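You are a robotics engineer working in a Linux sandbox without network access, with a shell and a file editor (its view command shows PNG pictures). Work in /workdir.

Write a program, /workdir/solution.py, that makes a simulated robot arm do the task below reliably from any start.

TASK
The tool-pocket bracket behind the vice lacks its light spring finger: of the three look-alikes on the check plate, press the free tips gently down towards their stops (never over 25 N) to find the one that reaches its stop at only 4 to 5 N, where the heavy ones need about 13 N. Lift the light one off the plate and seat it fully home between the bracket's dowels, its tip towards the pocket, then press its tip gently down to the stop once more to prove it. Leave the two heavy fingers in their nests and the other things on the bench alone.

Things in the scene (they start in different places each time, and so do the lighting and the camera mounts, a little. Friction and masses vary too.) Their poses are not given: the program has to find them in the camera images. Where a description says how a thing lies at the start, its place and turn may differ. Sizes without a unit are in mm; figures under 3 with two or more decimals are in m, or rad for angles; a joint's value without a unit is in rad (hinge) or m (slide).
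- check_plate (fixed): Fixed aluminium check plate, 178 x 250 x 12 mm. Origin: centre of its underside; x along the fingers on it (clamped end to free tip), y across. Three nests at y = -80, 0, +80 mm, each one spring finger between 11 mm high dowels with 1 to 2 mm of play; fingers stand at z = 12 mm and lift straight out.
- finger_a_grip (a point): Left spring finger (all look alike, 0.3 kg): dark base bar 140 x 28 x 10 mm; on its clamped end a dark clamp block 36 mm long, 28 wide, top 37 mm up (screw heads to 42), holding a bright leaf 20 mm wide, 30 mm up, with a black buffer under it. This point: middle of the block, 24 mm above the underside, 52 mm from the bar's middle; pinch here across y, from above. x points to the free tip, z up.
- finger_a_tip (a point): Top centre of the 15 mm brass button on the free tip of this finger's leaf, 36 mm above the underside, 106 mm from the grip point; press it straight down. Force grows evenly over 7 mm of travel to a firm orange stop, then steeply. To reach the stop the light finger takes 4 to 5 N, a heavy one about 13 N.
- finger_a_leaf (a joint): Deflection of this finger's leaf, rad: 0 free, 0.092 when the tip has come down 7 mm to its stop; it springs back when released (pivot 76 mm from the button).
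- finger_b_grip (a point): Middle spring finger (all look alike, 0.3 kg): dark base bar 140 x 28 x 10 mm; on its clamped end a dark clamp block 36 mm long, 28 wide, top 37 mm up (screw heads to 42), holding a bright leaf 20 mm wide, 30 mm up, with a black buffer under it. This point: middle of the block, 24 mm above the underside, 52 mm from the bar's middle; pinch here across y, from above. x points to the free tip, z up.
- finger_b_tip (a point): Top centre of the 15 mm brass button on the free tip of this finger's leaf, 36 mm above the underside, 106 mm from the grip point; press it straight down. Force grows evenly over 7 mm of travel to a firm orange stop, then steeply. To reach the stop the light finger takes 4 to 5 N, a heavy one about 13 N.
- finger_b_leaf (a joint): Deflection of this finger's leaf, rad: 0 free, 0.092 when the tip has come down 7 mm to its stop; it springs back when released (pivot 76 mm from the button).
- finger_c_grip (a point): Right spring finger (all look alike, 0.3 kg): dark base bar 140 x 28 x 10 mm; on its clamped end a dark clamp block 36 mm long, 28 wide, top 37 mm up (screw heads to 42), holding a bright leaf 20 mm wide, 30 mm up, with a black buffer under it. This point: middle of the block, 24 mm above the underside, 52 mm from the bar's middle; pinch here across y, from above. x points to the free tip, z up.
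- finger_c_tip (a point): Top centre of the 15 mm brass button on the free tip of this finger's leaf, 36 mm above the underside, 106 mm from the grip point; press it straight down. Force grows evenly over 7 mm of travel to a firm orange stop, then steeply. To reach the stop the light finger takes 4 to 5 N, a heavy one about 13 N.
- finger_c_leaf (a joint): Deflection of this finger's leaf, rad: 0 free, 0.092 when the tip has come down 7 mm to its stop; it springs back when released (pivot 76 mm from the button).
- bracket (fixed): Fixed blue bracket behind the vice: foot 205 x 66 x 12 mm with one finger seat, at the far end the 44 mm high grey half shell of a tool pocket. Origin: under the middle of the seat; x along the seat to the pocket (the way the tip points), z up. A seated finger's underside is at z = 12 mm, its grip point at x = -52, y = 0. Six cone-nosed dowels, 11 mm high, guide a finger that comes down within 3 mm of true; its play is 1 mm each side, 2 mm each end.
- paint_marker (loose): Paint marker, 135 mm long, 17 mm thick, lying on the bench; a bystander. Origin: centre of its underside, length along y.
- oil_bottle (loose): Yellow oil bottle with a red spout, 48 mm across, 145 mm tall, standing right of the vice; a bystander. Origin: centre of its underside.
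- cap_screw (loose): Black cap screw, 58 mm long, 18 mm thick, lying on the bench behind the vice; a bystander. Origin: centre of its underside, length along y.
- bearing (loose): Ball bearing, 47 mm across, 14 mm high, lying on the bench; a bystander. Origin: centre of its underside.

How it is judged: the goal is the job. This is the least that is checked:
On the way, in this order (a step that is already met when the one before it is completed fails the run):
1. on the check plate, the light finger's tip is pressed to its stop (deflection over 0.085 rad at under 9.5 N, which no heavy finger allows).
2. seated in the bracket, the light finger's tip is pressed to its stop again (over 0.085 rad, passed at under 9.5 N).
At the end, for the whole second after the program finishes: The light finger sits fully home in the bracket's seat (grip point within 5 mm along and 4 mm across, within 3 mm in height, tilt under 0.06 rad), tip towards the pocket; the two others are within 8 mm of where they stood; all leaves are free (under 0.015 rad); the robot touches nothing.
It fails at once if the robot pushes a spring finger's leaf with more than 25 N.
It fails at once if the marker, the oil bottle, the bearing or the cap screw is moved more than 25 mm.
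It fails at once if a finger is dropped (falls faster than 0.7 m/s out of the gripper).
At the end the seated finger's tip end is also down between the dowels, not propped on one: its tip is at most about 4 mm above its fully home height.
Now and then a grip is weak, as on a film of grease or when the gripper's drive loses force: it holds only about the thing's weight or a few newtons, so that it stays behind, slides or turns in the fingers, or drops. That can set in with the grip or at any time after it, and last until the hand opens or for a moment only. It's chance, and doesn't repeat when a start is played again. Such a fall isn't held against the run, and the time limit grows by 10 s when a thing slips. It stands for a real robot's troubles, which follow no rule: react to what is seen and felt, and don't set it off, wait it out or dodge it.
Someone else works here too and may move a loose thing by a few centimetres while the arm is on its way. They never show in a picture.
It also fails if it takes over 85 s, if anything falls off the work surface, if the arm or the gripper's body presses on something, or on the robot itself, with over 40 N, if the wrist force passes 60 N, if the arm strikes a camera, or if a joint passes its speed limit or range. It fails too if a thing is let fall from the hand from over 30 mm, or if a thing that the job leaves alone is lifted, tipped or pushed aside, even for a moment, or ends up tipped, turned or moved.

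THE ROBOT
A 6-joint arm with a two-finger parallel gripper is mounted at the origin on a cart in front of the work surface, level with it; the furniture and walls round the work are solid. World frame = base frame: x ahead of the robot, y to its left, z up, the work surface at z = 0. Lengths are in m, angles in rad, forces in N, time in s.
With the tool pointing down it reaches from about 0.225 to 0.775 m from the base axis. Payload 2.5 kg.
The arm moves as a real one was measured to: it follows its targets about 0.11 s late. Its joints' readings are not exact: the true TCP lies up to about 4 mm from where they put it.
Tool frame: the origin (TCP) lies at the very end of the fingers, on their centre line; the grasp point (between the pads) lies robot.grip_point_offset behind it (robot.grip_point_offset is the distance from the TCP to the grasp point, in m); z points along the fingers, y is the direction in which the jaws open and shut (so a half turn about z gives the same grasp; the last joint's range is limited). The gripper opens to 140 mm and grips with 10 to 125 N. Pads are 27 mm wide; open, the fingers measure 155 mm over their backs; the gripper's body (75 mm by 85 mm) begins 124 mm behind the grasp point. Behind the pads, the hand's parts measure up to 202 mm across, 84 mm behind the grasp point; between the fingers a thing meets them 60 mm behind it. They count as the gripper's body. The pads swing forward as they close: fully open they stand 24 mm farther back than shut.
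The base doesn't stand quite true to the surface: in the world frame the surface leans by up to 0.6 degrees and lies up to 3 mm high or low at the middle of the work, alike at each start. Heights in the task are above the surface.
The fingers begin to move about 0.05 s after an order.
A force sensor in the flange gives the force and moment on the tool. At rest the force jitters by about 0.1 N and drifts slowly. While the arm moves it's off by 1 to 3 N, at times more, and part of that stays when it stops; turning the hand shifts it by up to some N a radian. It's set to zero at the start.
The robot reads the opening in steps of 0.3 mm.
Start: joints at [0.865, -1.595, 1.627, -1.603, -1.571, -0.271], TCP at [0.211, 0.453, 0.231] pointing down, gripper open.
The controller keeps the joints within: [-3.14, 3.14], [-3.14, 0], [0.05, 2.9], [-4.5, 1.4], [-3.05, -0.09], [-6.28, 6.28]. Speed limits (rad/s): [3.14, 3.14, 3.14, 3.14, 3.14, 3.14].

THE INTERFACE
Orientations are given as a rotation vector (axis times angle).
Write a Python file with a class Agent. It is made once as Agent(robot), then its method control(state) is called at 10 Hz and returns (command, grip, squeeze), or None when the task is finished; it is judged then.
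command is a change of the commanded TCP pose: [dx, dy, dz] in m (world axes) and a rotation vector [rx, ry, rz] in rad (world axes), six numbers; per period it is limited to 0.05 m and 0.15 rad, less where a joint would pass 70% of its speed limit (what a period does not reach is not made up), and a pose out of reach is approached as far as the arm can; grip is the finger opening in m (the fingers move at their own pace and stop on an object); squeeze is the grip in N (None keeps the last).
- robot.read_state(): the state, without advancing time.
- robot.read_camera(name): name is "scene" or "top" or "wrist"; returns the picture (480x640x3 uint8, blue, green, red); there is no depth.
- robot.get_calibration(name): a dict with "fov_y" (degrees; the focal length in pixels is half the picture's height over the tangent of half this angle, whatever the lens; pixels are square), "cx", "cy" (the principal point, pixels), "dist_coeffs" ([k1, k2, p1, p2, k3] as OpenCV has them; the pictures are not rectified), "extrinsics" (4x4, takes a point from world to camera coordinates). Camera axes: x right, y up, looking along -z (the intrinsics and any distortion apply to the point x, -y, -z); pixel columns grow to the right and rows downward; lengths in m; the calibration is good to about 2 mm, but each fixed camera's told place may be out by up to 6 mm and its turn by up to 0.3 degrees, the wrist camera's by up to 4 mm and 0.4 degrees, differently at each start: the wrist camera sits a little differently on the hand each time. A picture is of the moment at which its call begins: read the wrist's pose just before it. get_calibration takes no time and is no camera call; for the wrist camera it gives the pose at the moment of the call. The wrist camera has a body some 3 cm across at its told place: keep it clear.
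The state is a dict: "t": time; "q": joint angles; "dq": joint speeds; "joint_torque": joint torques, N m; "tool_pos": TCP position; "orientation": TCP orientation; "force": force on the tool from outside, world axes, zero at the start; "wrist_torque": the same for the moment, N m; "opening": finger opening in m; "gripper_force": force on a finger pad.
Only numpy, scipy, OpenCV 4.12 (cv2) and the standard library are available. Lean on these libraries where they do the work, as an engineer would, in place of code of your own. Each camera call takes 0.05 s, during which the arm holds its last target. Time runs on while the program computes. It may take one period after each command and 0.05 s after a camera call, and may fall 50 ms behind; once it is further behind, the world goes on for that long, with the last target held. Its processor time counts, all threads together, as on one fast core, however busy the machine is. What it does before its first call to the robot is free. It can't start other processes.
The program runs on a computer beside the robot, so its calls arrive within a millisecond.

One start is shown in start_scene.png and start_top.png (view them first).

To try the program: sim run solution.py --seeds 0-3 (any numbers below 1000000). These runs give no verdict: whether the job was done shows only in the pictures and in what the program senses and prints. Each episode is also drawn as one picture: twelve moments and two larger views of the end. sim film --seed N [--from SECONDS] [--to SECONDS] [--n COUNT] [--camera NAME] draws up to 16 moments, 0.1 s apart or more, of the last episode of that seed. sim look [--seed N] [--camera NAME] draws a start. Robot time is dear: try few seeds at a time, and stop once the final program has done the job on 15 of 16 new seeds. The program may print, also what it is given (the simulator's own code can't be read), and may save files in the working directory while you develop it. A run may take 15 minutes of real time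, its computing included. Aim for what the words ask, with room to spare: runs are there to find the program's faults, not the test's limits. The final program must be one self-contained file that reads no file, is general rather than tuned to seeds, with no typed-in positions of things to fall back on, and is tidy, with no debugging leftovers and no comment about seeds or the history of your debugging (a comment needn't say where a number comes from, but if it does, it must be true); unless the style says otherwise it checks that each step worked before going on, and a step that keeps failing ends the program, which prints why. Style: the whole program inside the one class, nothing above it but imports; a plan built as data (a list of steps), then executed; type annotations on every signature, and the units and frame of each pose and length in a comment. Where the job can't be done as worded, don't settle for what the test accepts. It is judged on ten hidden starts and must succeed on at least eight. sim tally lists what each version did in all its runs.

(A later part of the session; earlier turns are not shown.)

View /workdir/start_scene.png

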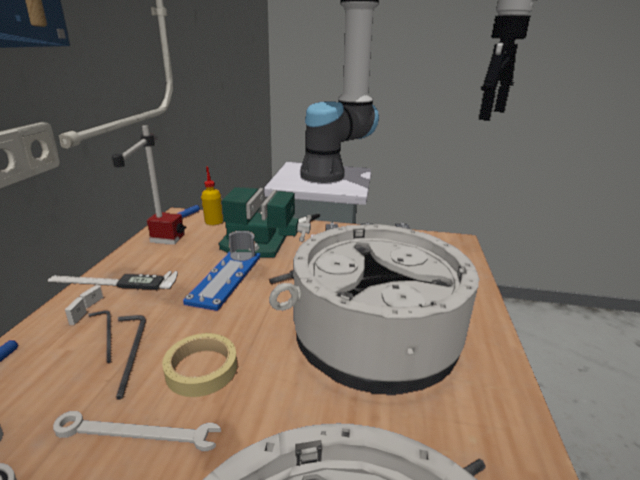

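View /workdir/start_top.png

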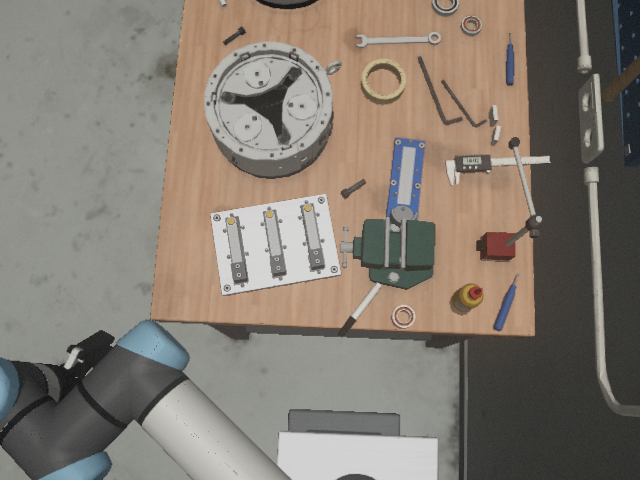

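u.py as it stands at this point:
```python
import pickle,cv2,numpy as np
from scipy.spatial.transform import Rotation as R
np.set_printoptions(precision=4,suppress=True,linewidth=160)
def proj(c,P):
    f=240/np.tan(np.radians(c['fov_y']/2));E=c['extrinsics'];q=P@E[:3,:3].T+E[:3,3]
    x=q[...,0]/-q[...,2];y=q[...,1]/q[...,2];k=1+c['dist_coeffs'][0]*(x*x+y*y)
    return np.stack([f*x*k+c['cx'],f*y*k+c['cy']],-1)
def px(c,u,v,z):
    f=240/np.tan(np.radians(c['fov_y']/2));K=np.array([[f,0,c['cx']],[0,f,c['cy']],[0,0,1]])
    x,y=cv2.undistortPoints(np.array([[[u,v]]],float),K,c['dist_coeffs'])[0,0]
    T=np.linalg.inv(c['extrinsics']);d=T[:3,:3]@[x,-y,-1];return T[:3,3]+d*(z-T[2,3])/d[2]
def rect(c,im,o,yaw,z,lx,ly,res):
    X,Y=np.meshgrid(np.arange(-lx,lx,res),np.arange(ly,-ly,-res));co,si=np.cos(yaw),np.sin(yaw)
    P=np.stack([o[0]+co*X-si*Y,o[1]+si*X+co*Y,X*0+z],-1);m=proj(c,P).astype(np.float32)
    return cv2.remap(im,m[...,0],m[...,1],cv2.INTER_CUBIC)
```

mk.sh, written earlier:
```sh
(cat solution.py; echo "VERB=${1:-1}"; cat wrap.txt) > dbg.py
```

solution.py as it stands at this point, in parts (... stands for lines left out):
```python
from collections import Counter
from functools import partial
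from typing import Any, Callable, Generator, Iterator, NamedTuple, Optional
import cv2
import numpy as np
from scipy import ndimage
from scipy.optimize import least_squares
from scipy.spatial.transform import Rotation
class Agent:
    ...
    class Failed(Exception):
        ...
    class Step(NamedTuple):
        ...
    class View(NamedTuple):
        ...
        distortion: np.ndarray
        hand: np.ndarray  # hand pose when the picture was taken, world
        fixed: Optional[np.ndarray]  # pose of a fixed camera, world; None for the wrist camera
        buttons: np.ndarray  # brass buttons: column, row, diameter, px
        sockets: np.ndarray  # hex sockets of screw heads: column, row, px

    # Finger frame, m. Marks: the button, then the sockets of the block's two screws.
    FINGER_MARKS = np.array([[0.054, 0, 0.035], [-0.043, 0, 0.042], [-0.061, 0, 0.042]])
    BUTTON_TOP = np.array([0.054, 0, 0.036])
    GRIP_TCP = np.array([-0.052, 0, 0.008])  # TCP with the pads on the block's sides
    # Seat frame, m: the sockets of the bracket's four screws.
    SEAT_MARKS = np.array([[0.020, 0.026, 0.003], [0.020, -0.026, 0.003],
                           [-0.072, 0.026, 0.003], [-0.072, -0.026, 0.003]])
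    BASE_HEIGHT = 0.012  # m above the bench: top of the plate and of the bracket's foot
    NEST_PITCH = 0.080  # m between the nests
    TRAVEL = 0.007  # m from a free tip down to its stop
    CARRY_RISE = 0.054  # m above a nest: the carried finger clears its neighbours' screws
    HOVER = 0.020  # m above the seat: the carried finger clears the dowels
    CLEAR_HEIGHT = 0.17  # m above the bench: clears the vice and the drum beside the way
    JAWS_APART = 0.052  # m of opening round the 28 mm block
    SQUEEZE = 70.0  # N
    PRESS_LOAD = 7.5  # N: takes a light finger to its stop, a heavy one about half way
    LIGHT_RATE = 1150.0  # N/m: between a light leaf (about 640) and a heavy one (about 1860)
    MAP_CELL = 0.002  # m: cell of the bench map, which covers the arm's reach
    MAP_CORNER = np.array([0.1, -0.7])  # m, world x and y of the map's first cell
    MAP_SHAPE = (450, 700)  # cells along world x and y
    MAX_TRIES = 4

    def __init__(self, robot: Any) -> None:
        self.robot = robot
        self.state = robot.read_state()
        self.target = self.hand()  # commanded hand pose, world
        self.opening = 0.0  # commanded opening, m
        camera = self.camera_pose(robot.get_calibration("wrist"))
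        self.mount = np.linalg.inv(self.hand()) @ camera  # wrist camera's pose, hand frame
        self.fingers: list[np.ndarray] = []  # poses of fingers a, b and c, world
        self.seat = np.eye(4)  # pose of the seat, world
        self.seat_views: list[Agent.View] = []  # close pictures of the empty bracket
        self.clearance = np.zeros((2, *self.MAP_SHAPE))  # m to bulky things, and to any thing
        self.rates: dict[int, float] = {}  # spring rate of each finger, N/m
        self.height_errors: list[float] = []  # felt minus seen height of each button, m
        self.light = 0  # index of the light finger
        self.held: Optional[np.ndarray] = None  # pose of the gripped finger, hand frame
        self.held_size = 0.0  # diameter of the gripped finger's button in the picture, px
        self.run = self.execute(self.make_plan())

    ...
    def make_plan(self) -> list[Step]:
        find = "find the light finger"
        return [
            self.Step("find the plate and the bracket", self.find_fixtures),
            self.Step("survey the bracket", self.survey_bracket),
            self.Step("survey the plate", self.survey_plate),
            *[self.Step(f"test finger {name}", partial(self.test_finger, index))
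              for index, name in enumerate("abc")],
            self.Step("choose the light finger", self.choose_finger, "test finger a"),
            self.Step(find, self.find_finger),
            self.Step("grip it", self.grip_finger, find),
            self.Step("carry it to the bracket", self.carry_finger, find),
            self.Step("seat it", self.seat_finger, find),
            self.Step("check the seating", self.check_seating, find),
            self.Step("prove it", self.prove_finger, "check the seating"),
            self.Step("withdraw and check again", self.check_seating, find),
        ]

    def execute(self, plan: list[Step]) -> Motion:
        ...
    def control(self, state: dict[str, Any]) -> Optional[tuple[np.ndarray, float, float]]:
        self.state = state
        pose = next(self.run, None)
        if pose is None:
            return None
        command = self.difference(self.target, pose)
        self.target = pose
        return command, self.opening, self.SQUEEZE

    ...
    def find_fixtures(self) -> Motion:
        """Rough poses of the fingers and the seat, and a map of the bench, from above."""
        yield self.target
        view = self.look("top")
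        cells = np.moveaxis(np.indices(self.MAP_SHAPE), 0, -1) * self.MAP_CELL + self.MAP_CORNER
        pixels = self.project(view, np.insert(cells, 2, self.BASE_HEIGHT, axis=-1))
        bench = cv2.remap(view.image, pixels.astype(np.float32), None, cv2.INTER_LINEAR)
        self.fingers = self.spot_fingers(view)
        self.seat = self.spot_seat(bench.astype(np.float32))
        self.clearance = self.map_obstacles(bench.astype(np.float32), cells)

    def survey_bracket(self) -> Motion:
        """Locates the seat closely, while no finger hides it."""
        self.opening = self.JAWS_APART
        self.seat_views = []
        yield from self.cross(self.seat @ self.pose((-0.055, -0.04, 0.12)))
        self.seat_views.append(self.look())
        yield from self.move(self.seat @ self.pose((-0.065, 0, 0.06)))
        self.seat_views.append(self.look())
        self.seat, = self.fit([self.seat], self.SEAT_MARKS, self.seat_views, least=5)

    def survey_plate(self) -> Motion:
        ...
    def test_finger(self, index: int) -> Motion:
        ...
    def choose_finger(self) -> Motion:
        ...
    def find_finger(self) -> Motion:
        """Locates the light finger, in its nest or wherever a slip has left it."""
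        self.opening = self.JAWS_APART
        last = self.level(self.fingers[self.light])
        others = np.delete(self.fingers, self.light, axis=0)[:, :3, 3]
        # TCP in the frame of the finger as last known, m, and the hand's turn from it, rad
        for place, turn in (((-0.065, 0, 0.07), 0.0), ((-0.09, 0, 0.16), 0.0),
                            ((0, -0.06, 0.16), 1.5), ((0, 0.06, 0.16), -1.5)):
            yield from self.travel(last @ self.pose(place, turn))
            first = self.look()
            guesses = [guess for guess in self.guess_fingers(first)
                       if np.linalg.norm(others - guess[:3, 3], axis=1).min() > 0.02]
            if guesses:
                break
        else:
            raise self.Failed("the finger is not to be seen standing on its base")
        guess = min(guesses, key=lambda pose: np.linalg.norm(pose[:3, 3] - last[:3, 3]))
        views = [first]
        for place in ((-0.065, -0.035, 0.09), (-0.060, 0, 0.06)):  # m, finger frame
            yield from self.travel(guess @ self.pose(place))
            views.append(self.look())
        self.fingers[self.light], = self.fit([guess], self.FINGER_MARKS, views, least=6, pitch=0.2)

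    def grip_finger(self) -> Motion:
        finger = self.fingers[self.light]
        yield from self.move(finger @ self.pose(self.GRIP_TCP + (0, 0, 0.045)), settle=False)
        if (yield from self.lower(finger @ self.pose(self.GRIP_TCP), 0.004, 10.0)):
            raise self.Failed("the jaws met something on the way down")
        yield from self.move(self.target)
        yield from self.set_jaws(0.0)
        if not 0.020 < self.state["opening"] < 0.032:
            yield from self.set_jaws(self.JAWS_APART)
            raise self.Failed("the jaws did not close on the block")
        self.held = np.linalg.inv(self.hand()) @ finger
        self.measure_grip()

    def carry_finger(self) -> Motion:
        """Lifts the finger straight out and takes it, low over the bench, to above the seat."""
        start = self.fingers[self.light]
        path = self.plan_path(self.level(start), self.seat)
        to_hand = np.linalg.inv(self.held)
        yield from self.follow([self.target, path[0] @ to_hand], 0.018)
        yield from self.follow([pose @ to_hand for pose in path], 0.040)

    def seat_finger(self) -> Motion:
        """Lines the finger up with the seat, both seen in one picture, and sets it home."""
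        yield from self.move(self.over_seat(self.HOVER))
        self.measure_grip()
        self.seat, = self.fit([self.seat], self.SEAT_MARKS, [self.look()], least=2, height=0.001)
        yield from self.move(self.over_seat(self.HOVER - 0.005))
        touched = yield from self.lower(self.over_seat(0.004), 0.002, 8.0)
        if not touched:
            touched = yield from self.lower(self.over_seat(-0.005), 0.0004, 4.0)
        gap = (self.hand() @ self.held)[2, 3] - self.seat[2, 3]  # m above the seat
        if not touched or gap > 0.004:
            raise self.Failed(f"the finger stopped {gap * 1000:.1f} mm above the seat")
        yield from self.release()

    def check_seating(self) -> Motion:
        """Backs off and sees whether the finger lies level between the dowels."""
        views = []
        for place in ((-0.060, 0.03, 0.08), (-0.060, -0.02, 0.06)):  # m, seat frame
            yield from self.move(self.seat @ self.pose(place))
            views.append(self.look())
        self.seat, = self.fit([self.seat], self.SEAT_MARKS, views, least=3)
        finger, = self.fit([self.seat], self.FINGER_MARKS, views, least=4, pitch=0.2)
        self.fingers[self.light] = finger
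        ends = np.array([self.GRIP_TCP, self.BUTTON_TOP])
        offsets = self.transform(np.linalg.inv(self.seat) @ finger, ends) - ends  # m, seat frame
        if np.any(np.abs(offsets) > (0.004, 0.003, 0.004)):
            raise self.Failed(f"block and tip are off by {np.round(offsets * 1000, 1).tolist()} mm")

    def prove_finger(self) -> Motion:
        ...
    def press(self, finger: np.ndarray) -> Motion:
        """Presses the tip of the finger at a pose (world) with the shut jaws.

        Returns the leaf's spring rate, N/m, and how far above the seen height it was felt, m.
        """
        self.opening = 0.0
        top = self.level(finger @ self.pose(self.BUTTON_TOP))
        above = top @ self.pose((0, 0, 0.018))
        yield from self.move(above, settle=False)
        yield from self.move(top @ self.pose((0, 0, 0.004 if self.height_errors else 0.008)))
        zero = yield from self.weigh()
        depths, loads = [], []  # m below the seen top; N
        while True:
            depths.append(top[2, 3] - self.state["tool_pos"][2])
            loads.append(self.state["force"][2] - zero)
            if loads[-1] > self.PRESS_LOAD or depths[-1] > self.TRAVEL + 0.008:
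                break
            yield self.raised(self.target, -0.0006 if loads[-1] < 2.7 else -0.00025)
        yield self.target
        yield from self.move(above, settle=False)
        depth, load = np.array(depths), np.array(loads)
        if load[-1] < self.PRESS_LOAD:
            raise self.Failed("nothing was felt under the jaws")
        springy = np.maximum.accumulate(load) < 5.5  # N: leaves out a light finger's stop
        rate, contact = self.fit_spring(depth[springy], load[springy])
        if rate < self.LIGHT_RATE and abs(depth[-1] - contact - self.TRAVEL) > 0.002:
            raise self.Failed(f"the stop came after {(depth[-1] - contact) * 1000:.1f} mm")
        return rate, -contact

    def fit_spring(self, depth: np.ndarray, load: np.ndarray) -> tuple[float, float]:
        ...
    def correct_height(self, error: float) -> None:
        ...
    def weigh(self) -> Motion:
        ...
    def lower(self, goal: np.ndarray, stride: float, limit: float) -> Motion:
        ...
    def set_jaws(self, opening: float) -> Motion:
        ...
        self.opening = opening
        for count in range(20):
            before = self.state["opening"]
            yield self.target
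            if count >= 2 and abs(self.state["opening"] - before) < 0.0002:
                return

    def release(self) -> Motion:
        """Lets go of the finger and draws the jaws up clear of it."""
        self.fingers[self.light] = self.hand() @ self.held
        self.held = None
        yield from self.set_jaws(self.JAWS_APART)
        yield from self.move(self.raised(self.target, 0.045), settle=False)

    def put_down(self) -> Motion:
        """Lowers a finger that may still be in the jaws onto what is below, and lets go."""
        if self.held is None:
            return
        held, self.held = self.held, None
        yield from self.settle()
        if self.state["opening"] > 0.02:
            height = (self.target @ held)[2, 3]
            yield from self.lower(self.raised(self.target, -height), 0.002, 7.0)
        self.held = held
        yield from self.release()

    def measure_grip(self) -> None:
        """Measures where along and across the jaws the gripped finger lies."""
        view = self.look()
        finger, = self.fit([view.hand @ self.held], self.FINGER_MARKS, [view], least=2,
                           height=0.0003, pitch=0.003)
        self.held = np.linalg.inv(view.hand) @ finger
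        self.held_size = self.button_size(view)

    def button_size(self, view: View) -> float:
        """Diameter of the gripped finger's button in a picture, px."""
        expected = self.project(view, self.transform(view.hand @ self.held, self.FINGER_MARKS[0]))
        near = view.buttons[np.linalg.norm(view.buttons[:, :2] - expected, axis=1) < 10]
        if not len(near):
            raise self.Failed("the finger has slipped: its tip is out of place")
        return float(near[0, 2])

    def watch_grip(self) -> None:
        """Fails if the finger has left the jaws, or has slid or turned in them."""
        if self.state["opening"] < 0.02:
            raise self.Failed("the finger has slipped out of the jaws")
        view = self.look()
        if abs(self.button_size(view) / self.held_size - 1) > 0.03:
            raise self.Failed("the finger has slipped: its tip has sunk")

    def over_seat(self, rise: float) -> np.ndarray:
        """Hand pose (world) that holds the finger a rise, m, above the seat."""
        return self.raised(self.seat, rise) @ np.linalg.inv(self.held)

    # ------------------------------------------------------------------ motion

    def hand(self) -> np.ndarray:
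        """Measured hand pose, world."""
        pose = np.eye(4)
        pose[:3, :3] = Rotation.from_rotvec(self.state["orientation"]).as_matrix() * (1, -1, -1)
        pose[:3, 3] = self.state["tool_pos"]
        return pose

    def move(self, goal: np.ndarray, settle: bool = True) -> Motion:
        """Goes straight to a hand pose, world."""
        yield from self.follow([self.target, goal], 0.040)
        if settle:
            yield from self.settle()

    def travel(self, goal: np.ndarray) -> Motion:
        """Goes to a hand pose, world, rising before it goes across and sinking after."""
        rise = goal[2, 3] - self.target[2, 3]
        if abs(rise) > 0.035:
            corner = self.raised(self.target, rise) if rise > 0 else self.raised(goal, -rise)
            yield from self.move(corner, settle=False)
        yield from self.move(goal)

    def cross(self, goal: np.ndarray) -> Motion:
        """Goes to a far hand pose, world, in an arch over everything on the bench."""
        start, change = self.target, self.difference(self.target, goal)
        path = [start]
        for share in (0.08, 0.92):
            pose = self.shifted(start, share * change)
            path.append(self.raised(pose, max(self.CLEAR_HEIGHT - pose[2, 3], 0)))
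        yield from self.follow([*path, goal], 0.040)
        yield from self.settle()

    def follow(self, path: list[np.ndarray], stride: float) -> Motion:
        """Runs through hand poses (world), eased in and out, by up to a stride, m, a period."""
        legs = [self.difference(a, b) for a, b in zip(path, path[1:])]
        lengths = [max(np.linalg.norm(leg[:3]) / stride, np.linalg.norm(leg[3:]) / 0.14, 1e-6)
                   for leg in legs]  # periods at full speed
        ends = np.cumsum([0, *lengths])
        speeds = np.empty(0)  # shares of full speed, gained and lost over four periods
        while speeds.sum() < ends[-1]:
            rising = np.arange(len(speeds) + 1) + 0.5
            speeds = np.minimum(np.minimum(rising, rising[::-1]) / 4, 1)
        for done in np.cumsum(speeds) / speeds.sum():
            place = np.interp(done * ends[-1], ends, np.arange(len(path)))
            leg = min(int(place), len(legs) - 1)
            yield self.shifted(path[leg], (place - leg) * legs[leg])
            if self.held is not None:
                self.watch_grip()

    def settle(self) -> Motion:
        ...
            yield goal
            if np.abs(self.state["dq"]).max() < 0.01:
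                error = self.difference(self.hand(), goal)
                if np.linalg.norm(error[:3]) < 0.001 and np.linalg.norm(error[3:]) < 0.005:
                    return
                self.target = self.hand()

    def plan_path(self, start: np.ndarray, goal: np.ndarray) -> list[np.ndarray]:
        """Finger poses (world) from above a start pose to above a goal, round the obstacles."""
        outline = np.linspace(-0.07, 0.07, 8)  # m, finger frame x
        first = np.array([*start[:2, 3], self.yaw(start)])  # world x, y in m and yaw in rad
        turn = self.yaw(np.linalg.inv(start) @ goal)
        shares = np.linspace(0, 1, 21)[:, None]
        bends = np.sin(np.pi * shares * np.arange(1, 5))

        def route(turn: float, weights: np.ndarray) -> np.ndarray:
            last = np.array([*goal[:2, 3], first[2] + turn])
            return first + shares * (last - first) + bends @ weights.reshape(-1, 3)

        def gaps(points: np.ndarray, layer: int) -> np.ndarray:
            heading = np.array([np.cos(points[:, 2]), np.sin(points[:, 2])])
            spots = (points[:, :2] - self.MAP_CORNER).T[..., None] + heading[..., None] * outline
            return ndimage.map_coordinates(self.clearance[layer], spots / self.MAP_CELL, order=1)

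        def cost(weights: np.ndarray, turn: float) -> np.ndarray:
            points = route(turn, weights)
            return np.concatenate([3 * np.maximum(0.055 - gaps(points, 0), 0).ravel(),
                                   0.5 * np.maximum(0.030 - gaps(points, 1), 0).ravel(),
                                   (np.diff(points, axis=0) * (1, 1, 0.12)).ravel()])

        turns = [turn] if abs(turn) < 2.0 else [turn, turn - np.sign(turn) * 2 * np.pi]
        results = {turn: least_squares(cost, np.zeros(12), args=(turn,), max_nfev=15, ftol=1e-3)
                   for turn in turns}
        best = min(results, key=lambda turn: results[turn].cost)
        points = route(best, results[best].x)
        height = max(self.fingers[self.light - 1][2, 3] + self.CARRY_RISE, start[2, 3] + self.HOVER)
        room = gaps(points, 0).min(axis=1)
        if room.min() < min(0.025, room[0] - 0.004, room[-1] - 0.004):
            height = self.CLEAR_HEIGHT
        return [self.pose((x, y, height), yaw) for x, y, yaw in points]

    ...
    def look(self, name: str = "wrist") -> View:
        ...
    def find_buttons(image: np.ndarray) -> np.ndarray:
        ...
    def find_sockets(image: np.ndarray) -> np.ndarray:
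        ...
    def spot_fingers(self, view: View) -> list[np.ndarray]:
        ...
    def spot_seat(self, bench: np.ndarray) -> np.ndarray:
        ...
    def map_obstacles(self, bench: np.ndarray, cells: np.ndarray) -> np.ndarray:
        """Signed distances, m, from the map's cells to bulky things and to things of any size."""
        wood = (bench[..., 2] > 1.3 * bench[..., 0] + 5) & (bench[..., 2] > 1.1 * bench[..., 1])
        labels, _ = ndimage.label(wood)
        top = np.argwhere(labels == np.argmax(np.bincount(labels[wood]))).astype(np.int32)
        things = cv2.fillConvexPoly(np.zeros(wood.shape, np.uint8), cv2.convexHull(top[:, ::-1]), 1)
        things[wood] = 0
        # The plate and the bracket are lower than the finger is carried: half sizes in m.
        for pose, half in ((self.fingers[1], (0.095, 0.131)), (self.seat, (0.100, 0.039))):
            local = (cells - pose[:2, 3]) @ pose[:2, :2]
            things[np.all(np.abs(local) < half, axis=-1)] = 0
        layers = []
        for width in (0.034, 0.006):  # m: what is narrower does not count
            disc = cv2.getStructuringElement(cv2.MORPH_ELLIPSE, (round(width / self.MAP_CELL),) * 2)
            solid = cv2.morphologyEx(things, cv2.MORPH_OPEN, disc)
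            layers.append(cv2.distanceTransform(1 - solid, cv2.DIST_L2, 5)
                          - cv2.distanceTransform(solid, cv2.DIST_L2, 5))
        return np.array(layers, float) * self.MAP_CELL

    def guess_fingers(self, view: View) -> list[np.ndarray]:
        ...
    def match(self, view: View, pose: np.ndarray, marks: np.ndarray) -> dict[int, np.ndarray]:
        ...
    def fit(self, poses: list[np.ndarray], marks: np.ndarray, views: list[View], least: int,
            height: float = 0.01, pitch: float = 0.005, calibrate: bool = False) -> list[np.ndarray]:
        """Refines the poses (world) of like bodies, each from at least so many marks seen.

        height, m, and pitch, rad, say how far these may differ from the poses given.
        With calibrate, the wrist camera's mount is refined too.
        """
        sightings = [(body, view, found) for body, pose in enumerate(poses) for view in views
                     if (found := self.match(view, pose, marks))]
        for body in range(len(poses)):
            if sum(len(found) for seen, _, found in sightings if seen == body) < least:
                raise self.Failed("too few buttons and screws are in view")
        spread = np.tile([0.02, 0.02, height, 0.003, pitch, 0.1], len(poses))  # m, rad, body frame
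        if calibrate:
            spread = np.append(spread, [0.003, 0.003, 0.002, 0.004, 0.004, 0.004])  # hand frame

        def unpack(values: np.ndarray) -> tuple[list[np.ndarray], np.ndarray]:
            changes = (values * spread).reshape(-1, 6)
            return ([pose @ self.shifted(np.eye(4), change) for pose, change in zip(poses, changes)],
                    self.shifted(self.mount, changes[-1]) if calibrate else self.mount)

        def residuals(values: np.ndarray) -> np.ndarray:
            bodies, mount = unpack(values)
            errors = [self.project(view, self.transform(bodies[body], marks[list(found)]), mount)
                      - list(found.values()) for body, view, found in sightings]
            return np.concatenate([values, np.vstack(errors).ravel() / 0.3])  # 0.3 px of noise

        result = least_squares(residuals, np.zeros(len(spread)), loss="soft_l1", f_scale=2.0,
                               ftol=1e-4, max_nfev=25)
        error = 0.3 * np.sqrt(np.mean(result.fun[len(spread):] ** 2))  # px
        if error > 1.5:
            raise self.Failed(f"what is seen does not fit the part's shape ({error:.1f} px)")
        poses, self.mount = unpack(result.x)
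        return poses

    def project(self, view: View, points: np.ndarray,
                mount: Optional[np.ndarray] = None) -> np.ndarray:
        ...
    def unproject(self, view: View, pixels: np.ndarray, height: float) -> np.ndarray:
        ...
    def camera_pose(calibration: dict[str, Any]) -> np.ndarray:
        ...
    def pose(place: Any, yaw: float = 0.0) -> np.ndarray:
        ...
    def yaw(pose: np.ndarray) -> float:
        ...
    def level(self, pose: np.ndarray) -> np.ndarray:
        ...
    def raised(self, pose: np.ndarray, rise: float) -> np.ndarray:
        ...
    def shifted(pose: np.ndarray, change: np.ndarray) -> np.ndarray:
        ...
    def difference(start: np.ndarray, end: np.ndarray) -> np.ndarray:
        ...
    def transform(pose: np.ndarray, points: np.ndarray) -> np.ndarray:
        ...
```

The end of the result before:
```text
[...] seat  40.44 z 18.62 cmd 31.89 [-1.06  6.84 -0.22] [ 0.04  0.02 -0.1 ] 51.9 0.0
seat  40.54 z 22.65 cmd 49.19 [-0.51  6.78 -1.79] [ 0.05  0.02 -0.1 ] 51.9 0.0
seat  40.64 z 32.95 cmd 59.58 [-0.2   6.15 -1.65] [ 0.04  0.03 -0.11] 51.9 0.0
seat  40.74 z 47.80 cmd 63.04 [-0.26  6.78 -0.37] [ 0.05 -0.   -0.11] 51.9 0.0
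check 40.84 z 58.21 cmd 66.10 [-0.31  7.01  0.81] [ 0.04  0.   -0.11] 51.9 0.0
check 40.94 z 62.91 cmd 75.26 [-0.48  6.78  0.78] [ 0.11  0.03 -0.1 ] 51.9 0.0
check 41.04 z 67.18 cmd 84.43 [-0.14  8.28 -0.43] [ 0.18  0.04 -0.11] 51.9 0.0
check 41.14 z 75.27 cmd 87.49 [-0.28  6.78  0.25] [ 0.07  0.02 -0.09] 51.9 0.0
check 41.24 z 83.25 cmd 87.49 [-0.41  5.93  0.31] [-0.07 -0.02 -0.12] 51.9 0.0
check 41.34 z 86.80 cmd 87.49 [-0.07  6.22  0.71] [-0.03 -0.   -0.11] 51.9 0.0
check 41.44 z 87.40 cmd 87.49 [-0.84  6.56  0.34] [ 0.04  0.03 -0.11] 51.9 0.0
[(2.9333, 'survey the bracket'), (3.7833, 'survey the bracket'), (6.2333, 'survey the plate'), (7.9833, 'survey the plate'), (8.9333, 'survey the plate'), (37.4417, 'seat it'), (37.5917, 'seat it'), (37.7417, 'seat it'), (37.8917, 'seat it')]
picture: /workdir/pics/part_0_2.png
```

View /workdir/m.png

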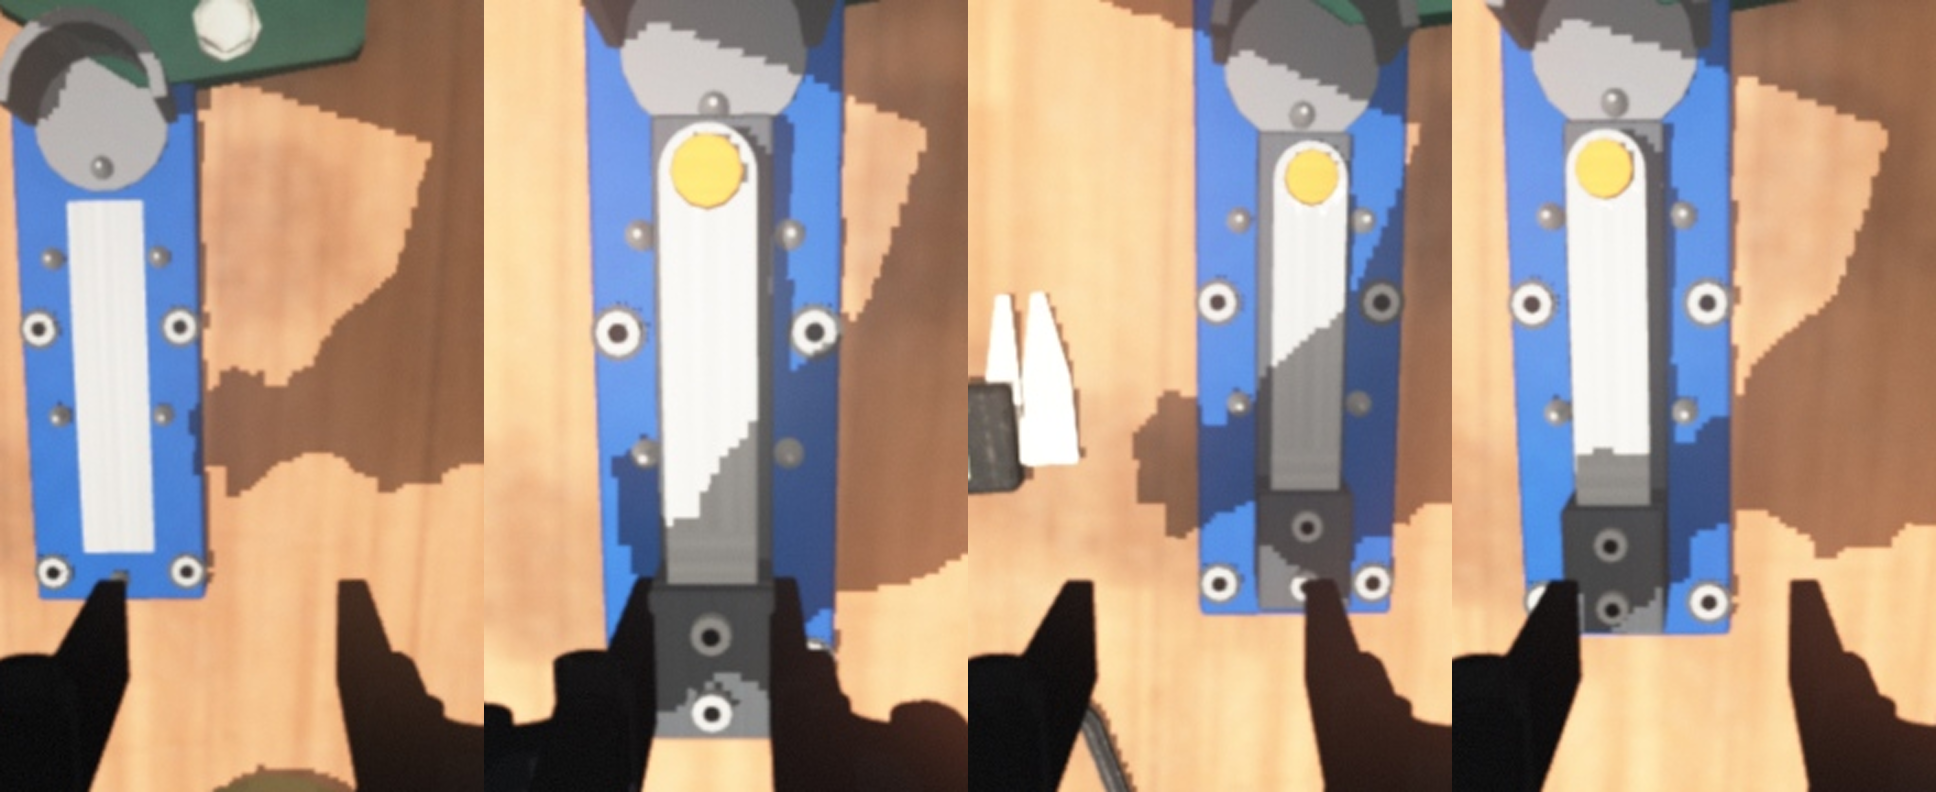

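```bash
cd /workdir; cat > ba2.py <<'E'
from u import *
from solution import Agent
from scipy.optimize import least_squares
from scipy import ndimage
import sys
np.set_printoptions(precision=2)
L=pickle.load(open(sys.argv[1],'rb'))
a=Agent.__new__(Agent);a.mount=L['views'][-1][3]
V=[(t,c,Agent.View(cv2.imdecode(v[0],1),*v[1:])) for t,c,v,m,h in L['views'] if c in('survey the bracket','check the seating','withdraw and check again')]
seat=L['paths'][-1][-1].copy();seat[2,3]=.008
def tri(obs,p0):
    s=least_squares(lambda p:np.concatenate([a.project(v,p)-px for v,px in obs]),p0,x_scale=1e-3);return s.x,np.std(s.fun),len(obs)
inv=np.linalg.inv(seat)
for marks,VV in((a.SEAT_MARKS,V),(a.FINGER_MARKS,V[2:])):
  M=[(v,a.match(v,seat,marks)) for t,c,v in VV]
  for i in range(len(marks)):
    p,e,n=tri([(v,m[i]) for v,m in M if i in m],a.transform(seat,marks[i]));print(a.transform(inv,p)*1e3,'%.2f'%e,n)
for t,c,v in V[:2]:
  for z in (0,.002):
    X,Y=np.meshgrid(np.arange(-.1,.1,.0001),np.arange(-.04,.04,.0001));P=a.transform(seat,np.stack([X,Y,0*X+z],-1))
    im=cv2.remap(v.image,a.project(v,P).astype(np.float32),None,cv2.INTER_LINEAR).astype(float);b=(im[...,0]-im[...,2])/im[...,0]
    r=b[340:460].mean(0);e=np.flatnonzero(np.diff(r>.22));print(z,'x edges',X[0,e]*1e3,end=' ')
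    r=b[:,500:750].mean(1);e=np.flatnonzero(np.diff(r>.22));print('y',Y[e,0]*1e3)
E
python3 ba2.py d/s2.pkl
```

```text
[20.14 25.99  1.67] 0.10 6
[ 20.12 -25.9    1.38] 0.08 6
[-72.88  26.14   0.98] 0.08 3
[-72.71 -25.87   1.1 ] 0.09 5
[53.76 -0.36 36.43] 0.30 4
[-43.37  -0.01  42.01] 0.28 4
[-61.17   0.01  42.24] 0.24 3
0 x edges [-82.2 -80.1 -77.2 -64.9  65.1  69. ] y [-32.7 -13.4  13.7  32.4]
0.002 x edges [-80.4 -79.9 -76.6 -64.4  64.9  68.8] y [-32.9 -13.6  13.3  31.9]
0 x edges [-83.6 -77.6 -76.5 -64.9  65.2  69.1] y [-32.  -13.4  13.7  32.5]
0.002 x edges [-82.9 -76.7 -76.1 -64.3  64.9  68.7] y [-31.9 -13.4  13.5  32.1]
```

```bash
cd /workdir; cat > ed.py <<'E'
s=open('solution.py').read()
def rep(a,b):
    global s
    assert s.count(a)==1,(s.count(a),a); s=s.replace(a,b)
def block(start,end,new):
    global s
    i=s.index(start);j=s.index(end,i); s=s[:i]+new+s[j:]
def save(): open('solution.py','w').write(s)
E
python3 - <<'E'
exec(open('ed.py').read())
block('    SEAT_MARKS = ','    BASE_HEIGHT','''    SEAT_MARKS = np.array([[0.020, 0.026, 0.0015], [0.020, -0.026, 0.0015],
                           [-0.073, 0.026, 0.0015], [-0.073, -0.026, 0.0015]])
''')
rep("[[0.054, 0, 0.035]","[[0.054, 0, 0.0355]")
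rep('''    SQUEEZE = 70.0  # N
''','''    FIRM_GRIP = 70.0  # N
    SOFT_GRIP = 12.0  # N: lets the finger turn in the jaws and lie flat on what it meets
''')
rep('''    MAX_TRIES''','''    BULKY, SMALL, UNEVEN = range(3)  # map layers: tall things, any things, all but bare bench
    MAX_TRIES''')
rep('''        self.clearance = np.zeros((2, *self.MAP_SHAPE))  # m to bulky things, and to any thing
''','''        self.clearance = np.zeros((3, *self.MAP_SHAPE))  # m to what each map layer holds
''')
rep('''        camera = self.camera_pose(robot''','''        self.squeeze = self.FIRM_GRIP  # N
        camera = self.camera_pose(robot''')
rep('''        self.held_size = 0.0  # diameter of the gripped finger's button in the picture, px
''','''        self.held_button = np.zeros(3)  # its button in the wrist picture: column, row, size, px
''')
rep("self.opening, self.SQUEEZE","self.opening, self.squeeze")
rep('''self.seat_finger, find)''','''self.seat_finger, check)''')
rep('''self.Step("check the seating", self''','''self.Step(check, self''')
rep('''self.prove_finger, "check the seating")''','''self.prove_finger, check)''')
rep('''        find = "find the light finger"
''','''        find, check = "find the light finger", "check the seating"
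''')
block('        views = [first]','        self.fingers[self.light], = self.fit([guess]','''        aside = max((guess @ self.pose((-0.065, side, 0.09)) for side in (-0.035, 0.035)),
                    key=lambda pose: self.room(self.BULKY, pose[:2, 3]))
        views = [first]
        for pose in (aside, guess @ self.pose((-0.060, 0, 0.06))):
            yield from self.travel(pose)
            views.append(self.look())
''')
rep('''        yield from self.set_jaws(0.0)
''','''        self.squeeze = self.FIRM_GRIP
        yield from self.set_jaws(0.0)
''')
rep('''            yield from self.set_jaws(self.JAWS_APART)
            raise self.Failed("the jaws did not''','''            yield from self.release()
            raise self.Failed("the jaws did not''')
rep('''            raise self.Failed("the jaws met something''','''            yield from self.release()
            raise self.Failed("the jaws met something''')
block('    def carry_finger','    def check_seating','''    def carry_finger(self) -> Motion:
        yield from self.carry(self.seat, 0.0)

    def seat_finger(self) -> Motion:
        """Lines the finger up with the seat and lowers it until it bears on it."""
        yield from self.move(self.over_seat(self.HOVER))
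        self.measure_grip()
        yield from self.move(self.over_seat(self.HOVER - 0.004))
        yield from self.lower(self.over_seat(0.004), 0.002, 4.0)
        self.squeeze = self.SOFT_GRIP
        yield from self.lower(self.over_seat(-0.003), 0.0006, 7.0)
        gap = (self.hand() @ self.held)[2, 3] - self.seat[2, 3]  # m above the seat
        if gap > 0.005:
            raise self.Failed(f"the finger stopped {gap * 1000:.1f} mm above the seat")
        yield from self.release()

''')
rep('''        views = []
        for place in ((-0.060, 0.03, 0.08), (-0.060, -0.02, 0.06)):''','''        self.opening = self.JAWS_APART
        views = []
        for place in ((-0.068, 0.04, 0.08), (-0.068, -0.02, 0.07)):''')
rep("0.004 if self.height_errors","0.005 if self.height_errors")
block('    def release(','    def over_seat','''    def release(self) -> Motion:
        """Opens the jaws a little and draws them up clear of the finger."""
        if self.held is not None:
            self.fingers[self.light] = self.hand() @ self.held
        self.held = None
        yield from self.set_jaws(self.JAWS_APART - 0.008)
        yield from self.move(self.raised(self.target, 0.045), settle=False)

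    def carry(self, goal: np.ndarray, sag: float) -> Motion:
        """Lifts the finger straight up and takes it, low over the bench, to above a pose (world).

        sag, m, is how far its tip hangs lower than it did when it was gripped.
        """
        start = self.level(self.target @ self.held)
        path = [self.raised(pose, sag) @ np.linalg.inv(self.held)
                for pose in self.plan_path(start, goal)]
        yield from self.follow([self.target, path[0]], 0.016)
        yield from self.follow(path, 0.036)

    def put_down(self) -> Motion:
        """After a failure, sets down a finger that may still be in the jaws, and lets go."""
        if self.held is None:
            return
        yield from self.settle()
        if self.state["opening"] > 0.02:
            try:
                yield from self.carry_to_safety()
            except self.Failed as reason:
                print(f"setting the finger down where it is: {reason}")
                yield from self.settle()
        on_bench = self.raised(self.target, self.bench_height() - (self.target @ self.held)[2, 3])
        if self.state["opening"] > 0.004:
            self.squeeze = self.SOFT_GRIP
            yield from self.lower(on_bench, 0.002, 10.0)
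        yield from self.release()
        self.fingers[self.light][2, 3] = self.bench_height() + self.BASE_HEIGHT

    def carry_to_safety(self) -> Motion:
        """Takes a slipped finger to bare bench, unless it is over that, its seat or its start."""
        here = self.level(self.target @ self.held)
        if any(np.linalg.norm(here[:2, 3] - pose[:2, 3]) < 0.003
               for pose in (self.fingers[self.light], self.seat)):
            return
        spot = self.bare_spot(here)
        if np.linalg.norm(spot[:2, 3] - here[:2, 3]) > 0.005:
            before, self.held_button = self.held_button, self.find_held_button(self.look(), 45)
            distance = self.mount[2, 3] - self.transform(self.held, self.BUTTON_TOP)[2]  # m
            yield from self.carry(spot, 1.2 * distance * max(before[2] / self.held_button[2] - 1, 0))
            yield from self.settle()

    def measure_grip(self) -> None:
        """Measures where along and across the jaws the gripped finger lies."""
        view = self.look()
        finger, = self.fit([view.hand @ self.held], self.FINGER_MARKS, [view], least=2,
                           height=0.0003, pitch=0.003)
        self.held = np.linalg.inv(view.hand) @ finger
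        self.held_button[:2] = self.project(view, self.transform(finger, self.FINGER_MARKS[0]))
        self.held_button = self.find_held_button(view, 10)

    def find_held_button(self, view: View, reach: float) -> np.ndarray:
        """The gripped finger's button (column, row, diameter, px), within a reach, px."""
        misses = np.linalg.norm(view.buttons[:, :2] - self.held_button[:2], axis=1)
        if not np.any(misses < reach):
            raise self.Failed("the finger has slipped: its tip is out of place")
        return view.buttons[misses.argmin()].copy()

    def watch_grip(self) -> None:
        """Fails if the finger has left the jaws, or has slid or turned in them."""
        if self.state["opening"] < 0.02:
            raise self.Failed("the finger has slipped out of the jaws")
        if self.find_held_button(self.look(), 10)[2] < 0.97 * self.held_button[2]:
            raise self.Failed("the finger has slipped: its tip has sunk")

    def bench_height(self) -> float:
        """Height of the bench (m, world), taken under a finger that stays in its nest."""
        return self.fingers[self.light - 1][2, 3] - self.BASE_HEIGHT

''')
rep('''        speeds = np.empty(0)''','''        force = self.state["force"]
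        speeds = np.empty(0)''')
rep('''            if self.held is not None:
                self.watch_grip()
''','''            if np.linalg.norm(self.state["force"] - force) > 25:
                yield self.hand()
                raise self.Failed("the hand has run into something")
            if self.held is not None:
                self.watch_grip()
''')
block('    def plan_path','        first = np.array','''    def room(self, layer: int, places: np.ndarray) -> np.ndarray:
        """Distances, m, from places (m, world x and y on the last axis) to a map layer's things."""
        cells = (places - self.MAP_CORNER).reshape(-1, 2).T / self.MAP_CELL
        room = ndimage.map_coordinates(self.clearance[layer], cells, order=1)
        return room.reshape(places.shape[:-1])

    def room_along(self, layer: int, points: np.ndarray) -> np.ndarray:
        """The same, all along fingers at points (world x and y in m, yaw in rad)."""
        heading = np.stack([np.cos(points[:, 2:]), np.sin(points[:, 2:])], axis=-1)
        return self.room(layer, points[:, None, :2] + heading * np.linspace(-0.07, 0.07, 8)[:, None])

    def bare_spot(self, near: np.ndarray) -> np.ndarray:
        """The finger pose (world) nearest to a given one with bare bench and room for the hand."""
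        changes = np.mgrid[-25:26, -25:26, -5:6].reshape(3, -1).T * (0.01, 0.01, 0.3)  # m, m, rad
        points = changes + (*near[:2, 3], self.yaw(near))
        fits = ((self.room_along(self.UNEVEN, points).min(axis=1) > 0.026)
                & (self.room_along(self.BULKY, points)[:, :2].min(axis=1) > 0.075))
        if not fits.any():
            raise self.Failed("there is no bare bench near")
        x, y, yaw = points[fits][np.linalg.norm(changes[fits] * (1, 1, 0.1), axis=1).argmin()]
        return self.pose((x, y, self.bench_height()), yaw)

    def plan_path(self, start: np.ndarray, goal: np.ndarray) -> list[np.ndarray]:
        """Finger poses (world) from above a start pose to above a goal, round the obstacles."""
''')
block('        def gaps(','        turns = [turn]','''        def cost(weights: np.ndarray, turn: float) -> np.ndarray:
            points = route(turn, weights)
            terms = (3 * np.maximum(0.055 - self.room_along(self.BULKY, points), 0),
                     0.5 * np.maximum(0.030 - self.room_along(self.SMALL, points), 0),
                     np.diff(points, axis=0) * (1, 1, 0.12))
            return np.concatenate(terms, axis=None)

''')
block('        height = max(self.fingers','        if room.min()','''        height = self.bench_height() + self.BASE_HEIGHT + self.CARRY_RISE
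        height = max(height, self.fingers[self.light][2, 3] + self.HOVER)
        room = self.room_along(self.BULKY, points).min(axis=1)
''')
rep('''"""Signed distances, m, from the map's cells to bulky things and to things of any size."""''','''"""Signed distances, m, from the map's cells (m, world) to the things of each layer."""''')
block('        layers = []','            layers.append(cv2.dist','''        layers = []
        # What is narrower than the width, m, does not count.
        for mask, width in ((things, 0.034), (things, 0.006), ((~wood).astype(np.uint8), 0.006)):
            disc = cv2.getStructuringElement(cv2.MORPH_ELLIPSE, (round(width / self.MAP_CELL),) * 2)
            solid = cv2.morphologyEx(mask, cv2.MORPH_OPEN, disc)
''')
rep("pitch: float = 0.005","pitch: float = 0.01")
rep("height, 0.003, pitch","height, 0.005, pitch")
save()
E
sh mk.sh; sim run dbg.py --seeds 2-5
```

```text
seed 2: ran (52.79 s, 0.64 s of it while the program computed)
  peaks (forces smoothed over 0.04 s; joint_speed as a share of its limit): {'wrist_N': 9.97, 'joint_speed': 0.61}
  printed:
    tag 842247
    >> 0.0 find the plate and the bracket
    >> 0.1 survey the bracket
       fit 4 n 8 rms 0.08 cpu 0.02 [array([ 3.71, -0.72, -6.39,  0.34,  0.03,  7.91])]  
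    >> 3.9 survey the plate
       fit 3 n 26 rms 0.12 cpu 0.26 [array([-4.58, -1.85, -8.66,  0.01,  6.34, -3.28]), array([-4.92, -1.75, -7.86,  0.12,  5.47, -2.32]), array([-4.8 , -1.54, -6.92,  0.08,  3.11, -0.61])] [ 2.49  0.59  0.89  2.64 -0.81 -1.11] 
    >> 9.1 test finger a
    finger a: 5.0 N to its stop
    >> 14.6 test finger b
    finger b: 12.3 N to its stop
    >> 18.7 test finger c
    finger c: 11.7 N to its stop
    >> 22.7 choose the light finger
       fit 4 n 8 rms 0.08 cpu 0.01 [array([ 2.8 ,  1.41,  2.15,  0.46, -1.03, -1.07])]  
    >> 22.8 find the light finger
       fit 3 n 9 rms 0.12 cpu 0.01 [array([ 0.2 , -0.01,  0.22,  0.03, -6.61,  0.55])]  
    >> 25.4 grip it
       fit 3 n 3 rms 0.05 cpu 0.01 [array([ 0.35,  0.08, -0.01, -0.03,  0.15, -3.07])]  [51.76 -0.19 -8.4  -0.51  0.75 -0.02]
    >> 27.5 carry it to the bracket
       path cpu 0.08 h 0.060
    28.1 s: 'carry it to the bracket' failed: the finger has slipped: its tip has sunk
    >> 30.5 find the light finger
       fit 3 n 9 rms 0.11 cpu 0.01 [array([ 0.13, -0.04, -0.08, -0.01, -4.25,  1.09])]  
    >> 32.5 grip it
       fit 3 n 3 rms 0.03 cpu 0.01 [array([ 0.38,  0.06, -0.05, -0.02, -0.09, -3.47])]  [51.76 -0.17 -8.39 -0.49  0.74 -0.  ]
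    >> 34.5 carry it to the bracket
       path cpu 0.05 h 0.060
    >> 39.5 seat it
       fit 3 n 3 rms 0.06 cpu 0.00 [array([ 0.05,  0.12, -0.09, -0.02,  0.  ,  1.41])]  [52.14 -0.11 -8.44 -0.51  0.65 -3.47]
    >> 42.8 check the seating
       fit 4 n 8 rms 0.19 cpu 0.01 [array([-0.04, -0.31, -0.49,  0.01,  2.85, -2.5 ])]  
       fit 3 n 6 rms 0.17 cpu 0.02 [array([  0.38,   0.15,   2.06,  -0.  , -20.8 ,  -2.97])]  
    >> 44.3 prove it
    seated finger: 5.8 N to its stop
    >> 49.5 withdraw and check again
       fit 4 n 8 rms 0.22 cpu 0.00 [array([-0.01, -0.01,  0.11,  0.21,  0.53, -0.18])]  
       fit 3 n 6 rms 0.07 cpu 0.01 [array([ -0.18,   0.19,   2.05,   0.02, -17.82,  -2.74])]  
    Done at 51.4 s: finger a is seated and proved
    herr [ 1.59 -0.91 -0.2 ] seat [686.68 -73.01   7.37] fin-seat [ -0.18   0.19   2.05   0.02 -17.82  -2.74]
seed 3: ran (45.94 s, 0.14 s of it while the program computed)
  peaks (forces smoothed over 0.04 s; joint_speed as a share of its limit): {'wrist_N': 9.75, 'joint_speed': 0.59}
  printed:
    tag 603467
    >> 0.0 find the plate and the bracket
    >> 0.1 survey the bracket
       fit 4 n 7 rms 0.11 cpu 0.03 [array([ 0.74, -4.41, -2.9 , -0.04, -3.33,  5.3 ])]  
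    >> 3.8 survey the plate
       fit 3 n 26 rms 0.08 cpu 0.18 [array([  1.86,   5.31,  -6.62,  -0.1 ,   8.63, -12.03]), array([ 1.89,  5.39, -5.99, -0.03,  7.14, -8.65]), array([ 1.  ,  5.42, -5.45,  0.05,  5.95, -5.78])] [-0.24  0.16  0.7  -1.46 -0.93 -2.1 ] 
    >> 8.7 test finger a
    finger a: 13.1 N to its stop
    >> 13.9 test finger b
    finger b: 12.3 N to its stop
    >> 17.7 test finger c
    finger c: 4.8 N to its stop
    >> 22.4 choose the light finger
       fit 4 n 7 rms 0.06 cpu 0.02 [array([ 0.08, -0.26, -0.24,  0.29, -1.48, -1.97])]  
    >> 22.5 find the light finger
       fit 3 n 9 rms 0.09 cpu 0.02 [array([-0.22,  0.01,  0.01, -0.05,  8.89,  1.24])]  
    >> 25.0 grip it
       fit 3 n 3 rms 0.02 cpu 0.01 [array([ 0.46, -0.4 ,  0.04, -0.01, -0.01, -1.76])]  [51.67 -0.01 -8.41  0.01  0.98 -0.03]
    >> 27.1 carry it to the bracket
       path cpu 0.06 h 0.059
    >> 32.5 seat it
       fit 3 n 3 rms 0.04 cpu 0.01 [array([ 0.08,  0.05, -0.06, -0.03, -0.03,  0.45])]  [52.13 -0.41 -8.37 -0.    0.97 -1.79]
    >> 36.1 check the seating
       fit 4 n 8 rms 0.13 cpu 0.01 [array([-0.  , -0.09, -0.39,  0.84,  1.54,  0.2 ])]  
       fit 3 n 6 rms 0.12 cpu 0.01 [array([-0.08,  0.05,  0.47,  0.03, -4.41, -2.19])]  
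    >> 37.7 prove it
    seated finger: 4.8 N to its stop
    >> 42.7 withdraw and check again
       fit 4 n 8 rms 0.11 cpu 0.00 [array([ 0.02, -0.02,  0.1 ,  1.02, -0.33,  0.1 ])]  
       fit 3 n 6 rms 0.11 cpu 0.01 [array([-0.55,  0.11,  0.52,  0.  , -3.23, -2.16])]  
    Done at 44.6 s: finger c is seated and proved
    herr [-1.31  0.6   0.7 ] seat [ 692.72 -108.82    8.57] fin-seat [-0.55  0.11  0.52  0.   -3.23 -2.16]
seed 4: ran (44.68 s, 0.68 s of it while the program computed)
  peaks (forces smoothed over 0.04 s; joint_speed as a share of its limit): {'wrist_N': 9.33, 'joint_speed': 0.62}
  printed:
    tag 999129
    >> 0.0 find the plate and the bracket
    >> 0.1 survey the bracket
       fit 4 n 8 rms 0.19 cpu 0.02 [array([-6.81,  2.69, -8.3 , -0.03, -6.46, 13.32])]  
    >> 4.0 survey the plate
       fit 3 n 27 rms 0.07 cpu 0.45 [array([  5.75,   1.58, -10.42,  -0.01,   6.61,   3.  ]), array([ 6.47,  1.69, -9.56, -0.05,  5.73,  5.51]), array([ 6.53,  1.8 , -8.83,  0.06,  4.23,  6.51])] [-0.68 -0.17  1.08 -0.49 -0.03 -5.79] 
    >> 9.2 test finger a
    finger a: 12.1 N to its stop
    >> 13.6 test finger b
    finger b: 4.8 N to its stop
    >> 18.2 test finger c
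    finger c: 12.3 N to its stop
    >> 22.0 choose the light finger
       fit 4 n 8 rms 0.10 cpu 0.01 [array([-0.5 , -0.19,  4.86, -0.18, -3.13, -6.02])]  
    >> 22.1 find the light finger
       fit 3 n 9 rms 0.15 cpu 0.01 [array([ 0.31,  0.1 , -0.68,  0.06, -8.23, -2.11])]  
    >> 24.6 grip it
       fit 3 n 3 rms 0.03 cpu 0.01 [array([ 0.55, -0.15,  0.02, -0.01,  0.11, -2.3 ])]  [51.71 -0.22 -8.41 -0.56  0.88 -0.05]
    >> 26.6 carry it to the bracket
       path cpu 0.04 h 0.059
    >> 31.4 seat it
       fit 3 n 3 rms 0.12 cpu 0.00 [array([ 0.04,  0.03, -0.13, -0.03,  0.15, -0.23])]  [52.26 -0.37 -8.39 -0.57  0.99 -2.34]
    >> 34.9 check the seating
       fit 4 n 7 rms 0.16 cpu 0.01 [array([ 0.07, -0.04,  0.01, -0.31,  0.74, -0.29])]  
       fit 3 n 6 rms 0.19 cpu 0.01 [array([ -0.  ,  -0.15,   1.09,  -0.03, -13.15,  -3.09])]  
    >> 36.4 prove it
    seated finger: 5.2 N to its stop
    >> 41.5 withdraw and check again
       fit 4 n 7 rms 0.17 cpu 0.01 [array([ 0.01, -0.03, -0.01, -0.58, -0.72,  0.13])]  
       fit 3 n 6 rms 0.17 cpu 0.01 [array([ -0.46,  -0.11,   1.13,  -0.01, -10.71,  -2.33])]  
    Done at 43.3 s: finger b is seated and proved
    herr [ 3.49  0.4  -0.1 ] seat [686.87 -98.51   8.55] fin-seat [ -0.46  -0.11   1.13  -0.01 -10.71  -2.33]
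seed 5: ran (44.8 s, 0.5 s of it while the program computed)
  peaks (forces smoothed over 0.04 s; joint_speed as a share of its limit): {'wrist_N': 8.83, 'joint_speed': 0.6}
  printed:
    tag 866512
    >> 0.0 find the plate and the bracket
    >> 0.1 survey the bracket
       fit 4 n 8 rms 0.06 cpu 0.03 [array([ 0.4 , -1.04, -6.81,  0.62, -0.93,  0.33])]  
    >> 3.9 survey the plate
       fit 3 n 27 rms 0.07 cpu 0.27 [array([ 1.32,  1.52, -9.16, -0.05,  5.56,  0.3 ]), array([ 1.55,  1.58, -8.46, -0.01,  5.12,  2.04]), array([ 2.17,  1.63, -7.83,  0.04,  4.7 ,  3.31])] [-2.96  0.88  0.96  1.63  0.18  0.06] 
    >> 8.9 test finger a
    finger a: 11.6 N to its stop
    >> 13.4 test finger b
    finger b: 13.1 N to its stop
    >> 17.4 test finger c
    finger c: 5.1 N to its stop
    >> 22.1 choose the light finger
       fit 4 n 8 rms 0.06 cpu 0.02 [array([-3.01,  1.39,  3.18,  0.67, -1.06,  0.03])]  
    >> 22.2 find the light finger
       fit 3 n 9 rms 0.18 cpu 0.01 [array([  0.41,   0.04,  -0.1 ,  -0.01, -15.42,  -0.03])]  
    >> 24.6 grip it
       fit 3 n 3 rms 0.11 cpu 0.02 [array([ 0.46, -0.25,  0.14, -0.01,  0.49, -2.62])]  [51.64 -0.06 -8.38 -0.13  1.01 -0.01]
    >> 26.7 carry it to the bracket
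       path cpu 0.06 h 0.060
    >> 31.8 seat it
       fit 3 n 3 rms 0.15 cpu 0.01 [array([-0.04, -0.03,  0.06,  0.14, -0.06,  0.62])]  [52.1  -0.31 -8.24 -0.14  1.5  -2.63]
    >> 35.0 check the seating
       fit 4 n 7 rms 0.20 cpu 0.02 [array([-0.03, -0.13,  0.34,  1.14,  3.12, -1.01])]  
       fit 3 n 6 rms 0.11 cpu 0.02 [array([  0.13,   0.21,   0.5 ,   0.04, -15.5 ,  -6.29])]  
    >> 36.5 prove it
    seated finger: 5.7 N to its stop
    >> 41.5 withdraw and check again
       fit 4 n 7 rms 0.17 cpu 0.01 [array([-0.01,  0.04,  0.2 ,  1.21,  1.04,  0.49])]  
       fit 3 n 6 rms 0.08 cpu 0.01 [array([ -0.41,   0.24,   0.46,   0.03, -11.45,  -6.05])]  
    Done at 43.4 s: finger c is seated and proved
    herr [1.59 0.1  1.2 ] seat [684.49 -85.58   8.92] fin-seat [ -0.41   0.24   0.46   0.03 -11.45  -6.05]
seed 2 drawn, picture: /workdir/pics/film_9_2.png
seed 3 drawn, picture: /workdir/pics/film_9_3.png
seed 4 drawn, picture: /workdir/pics/film_9_4.png
seed 5 drawn, picture: /workdir/pics/film_9_5.png
4 run
```

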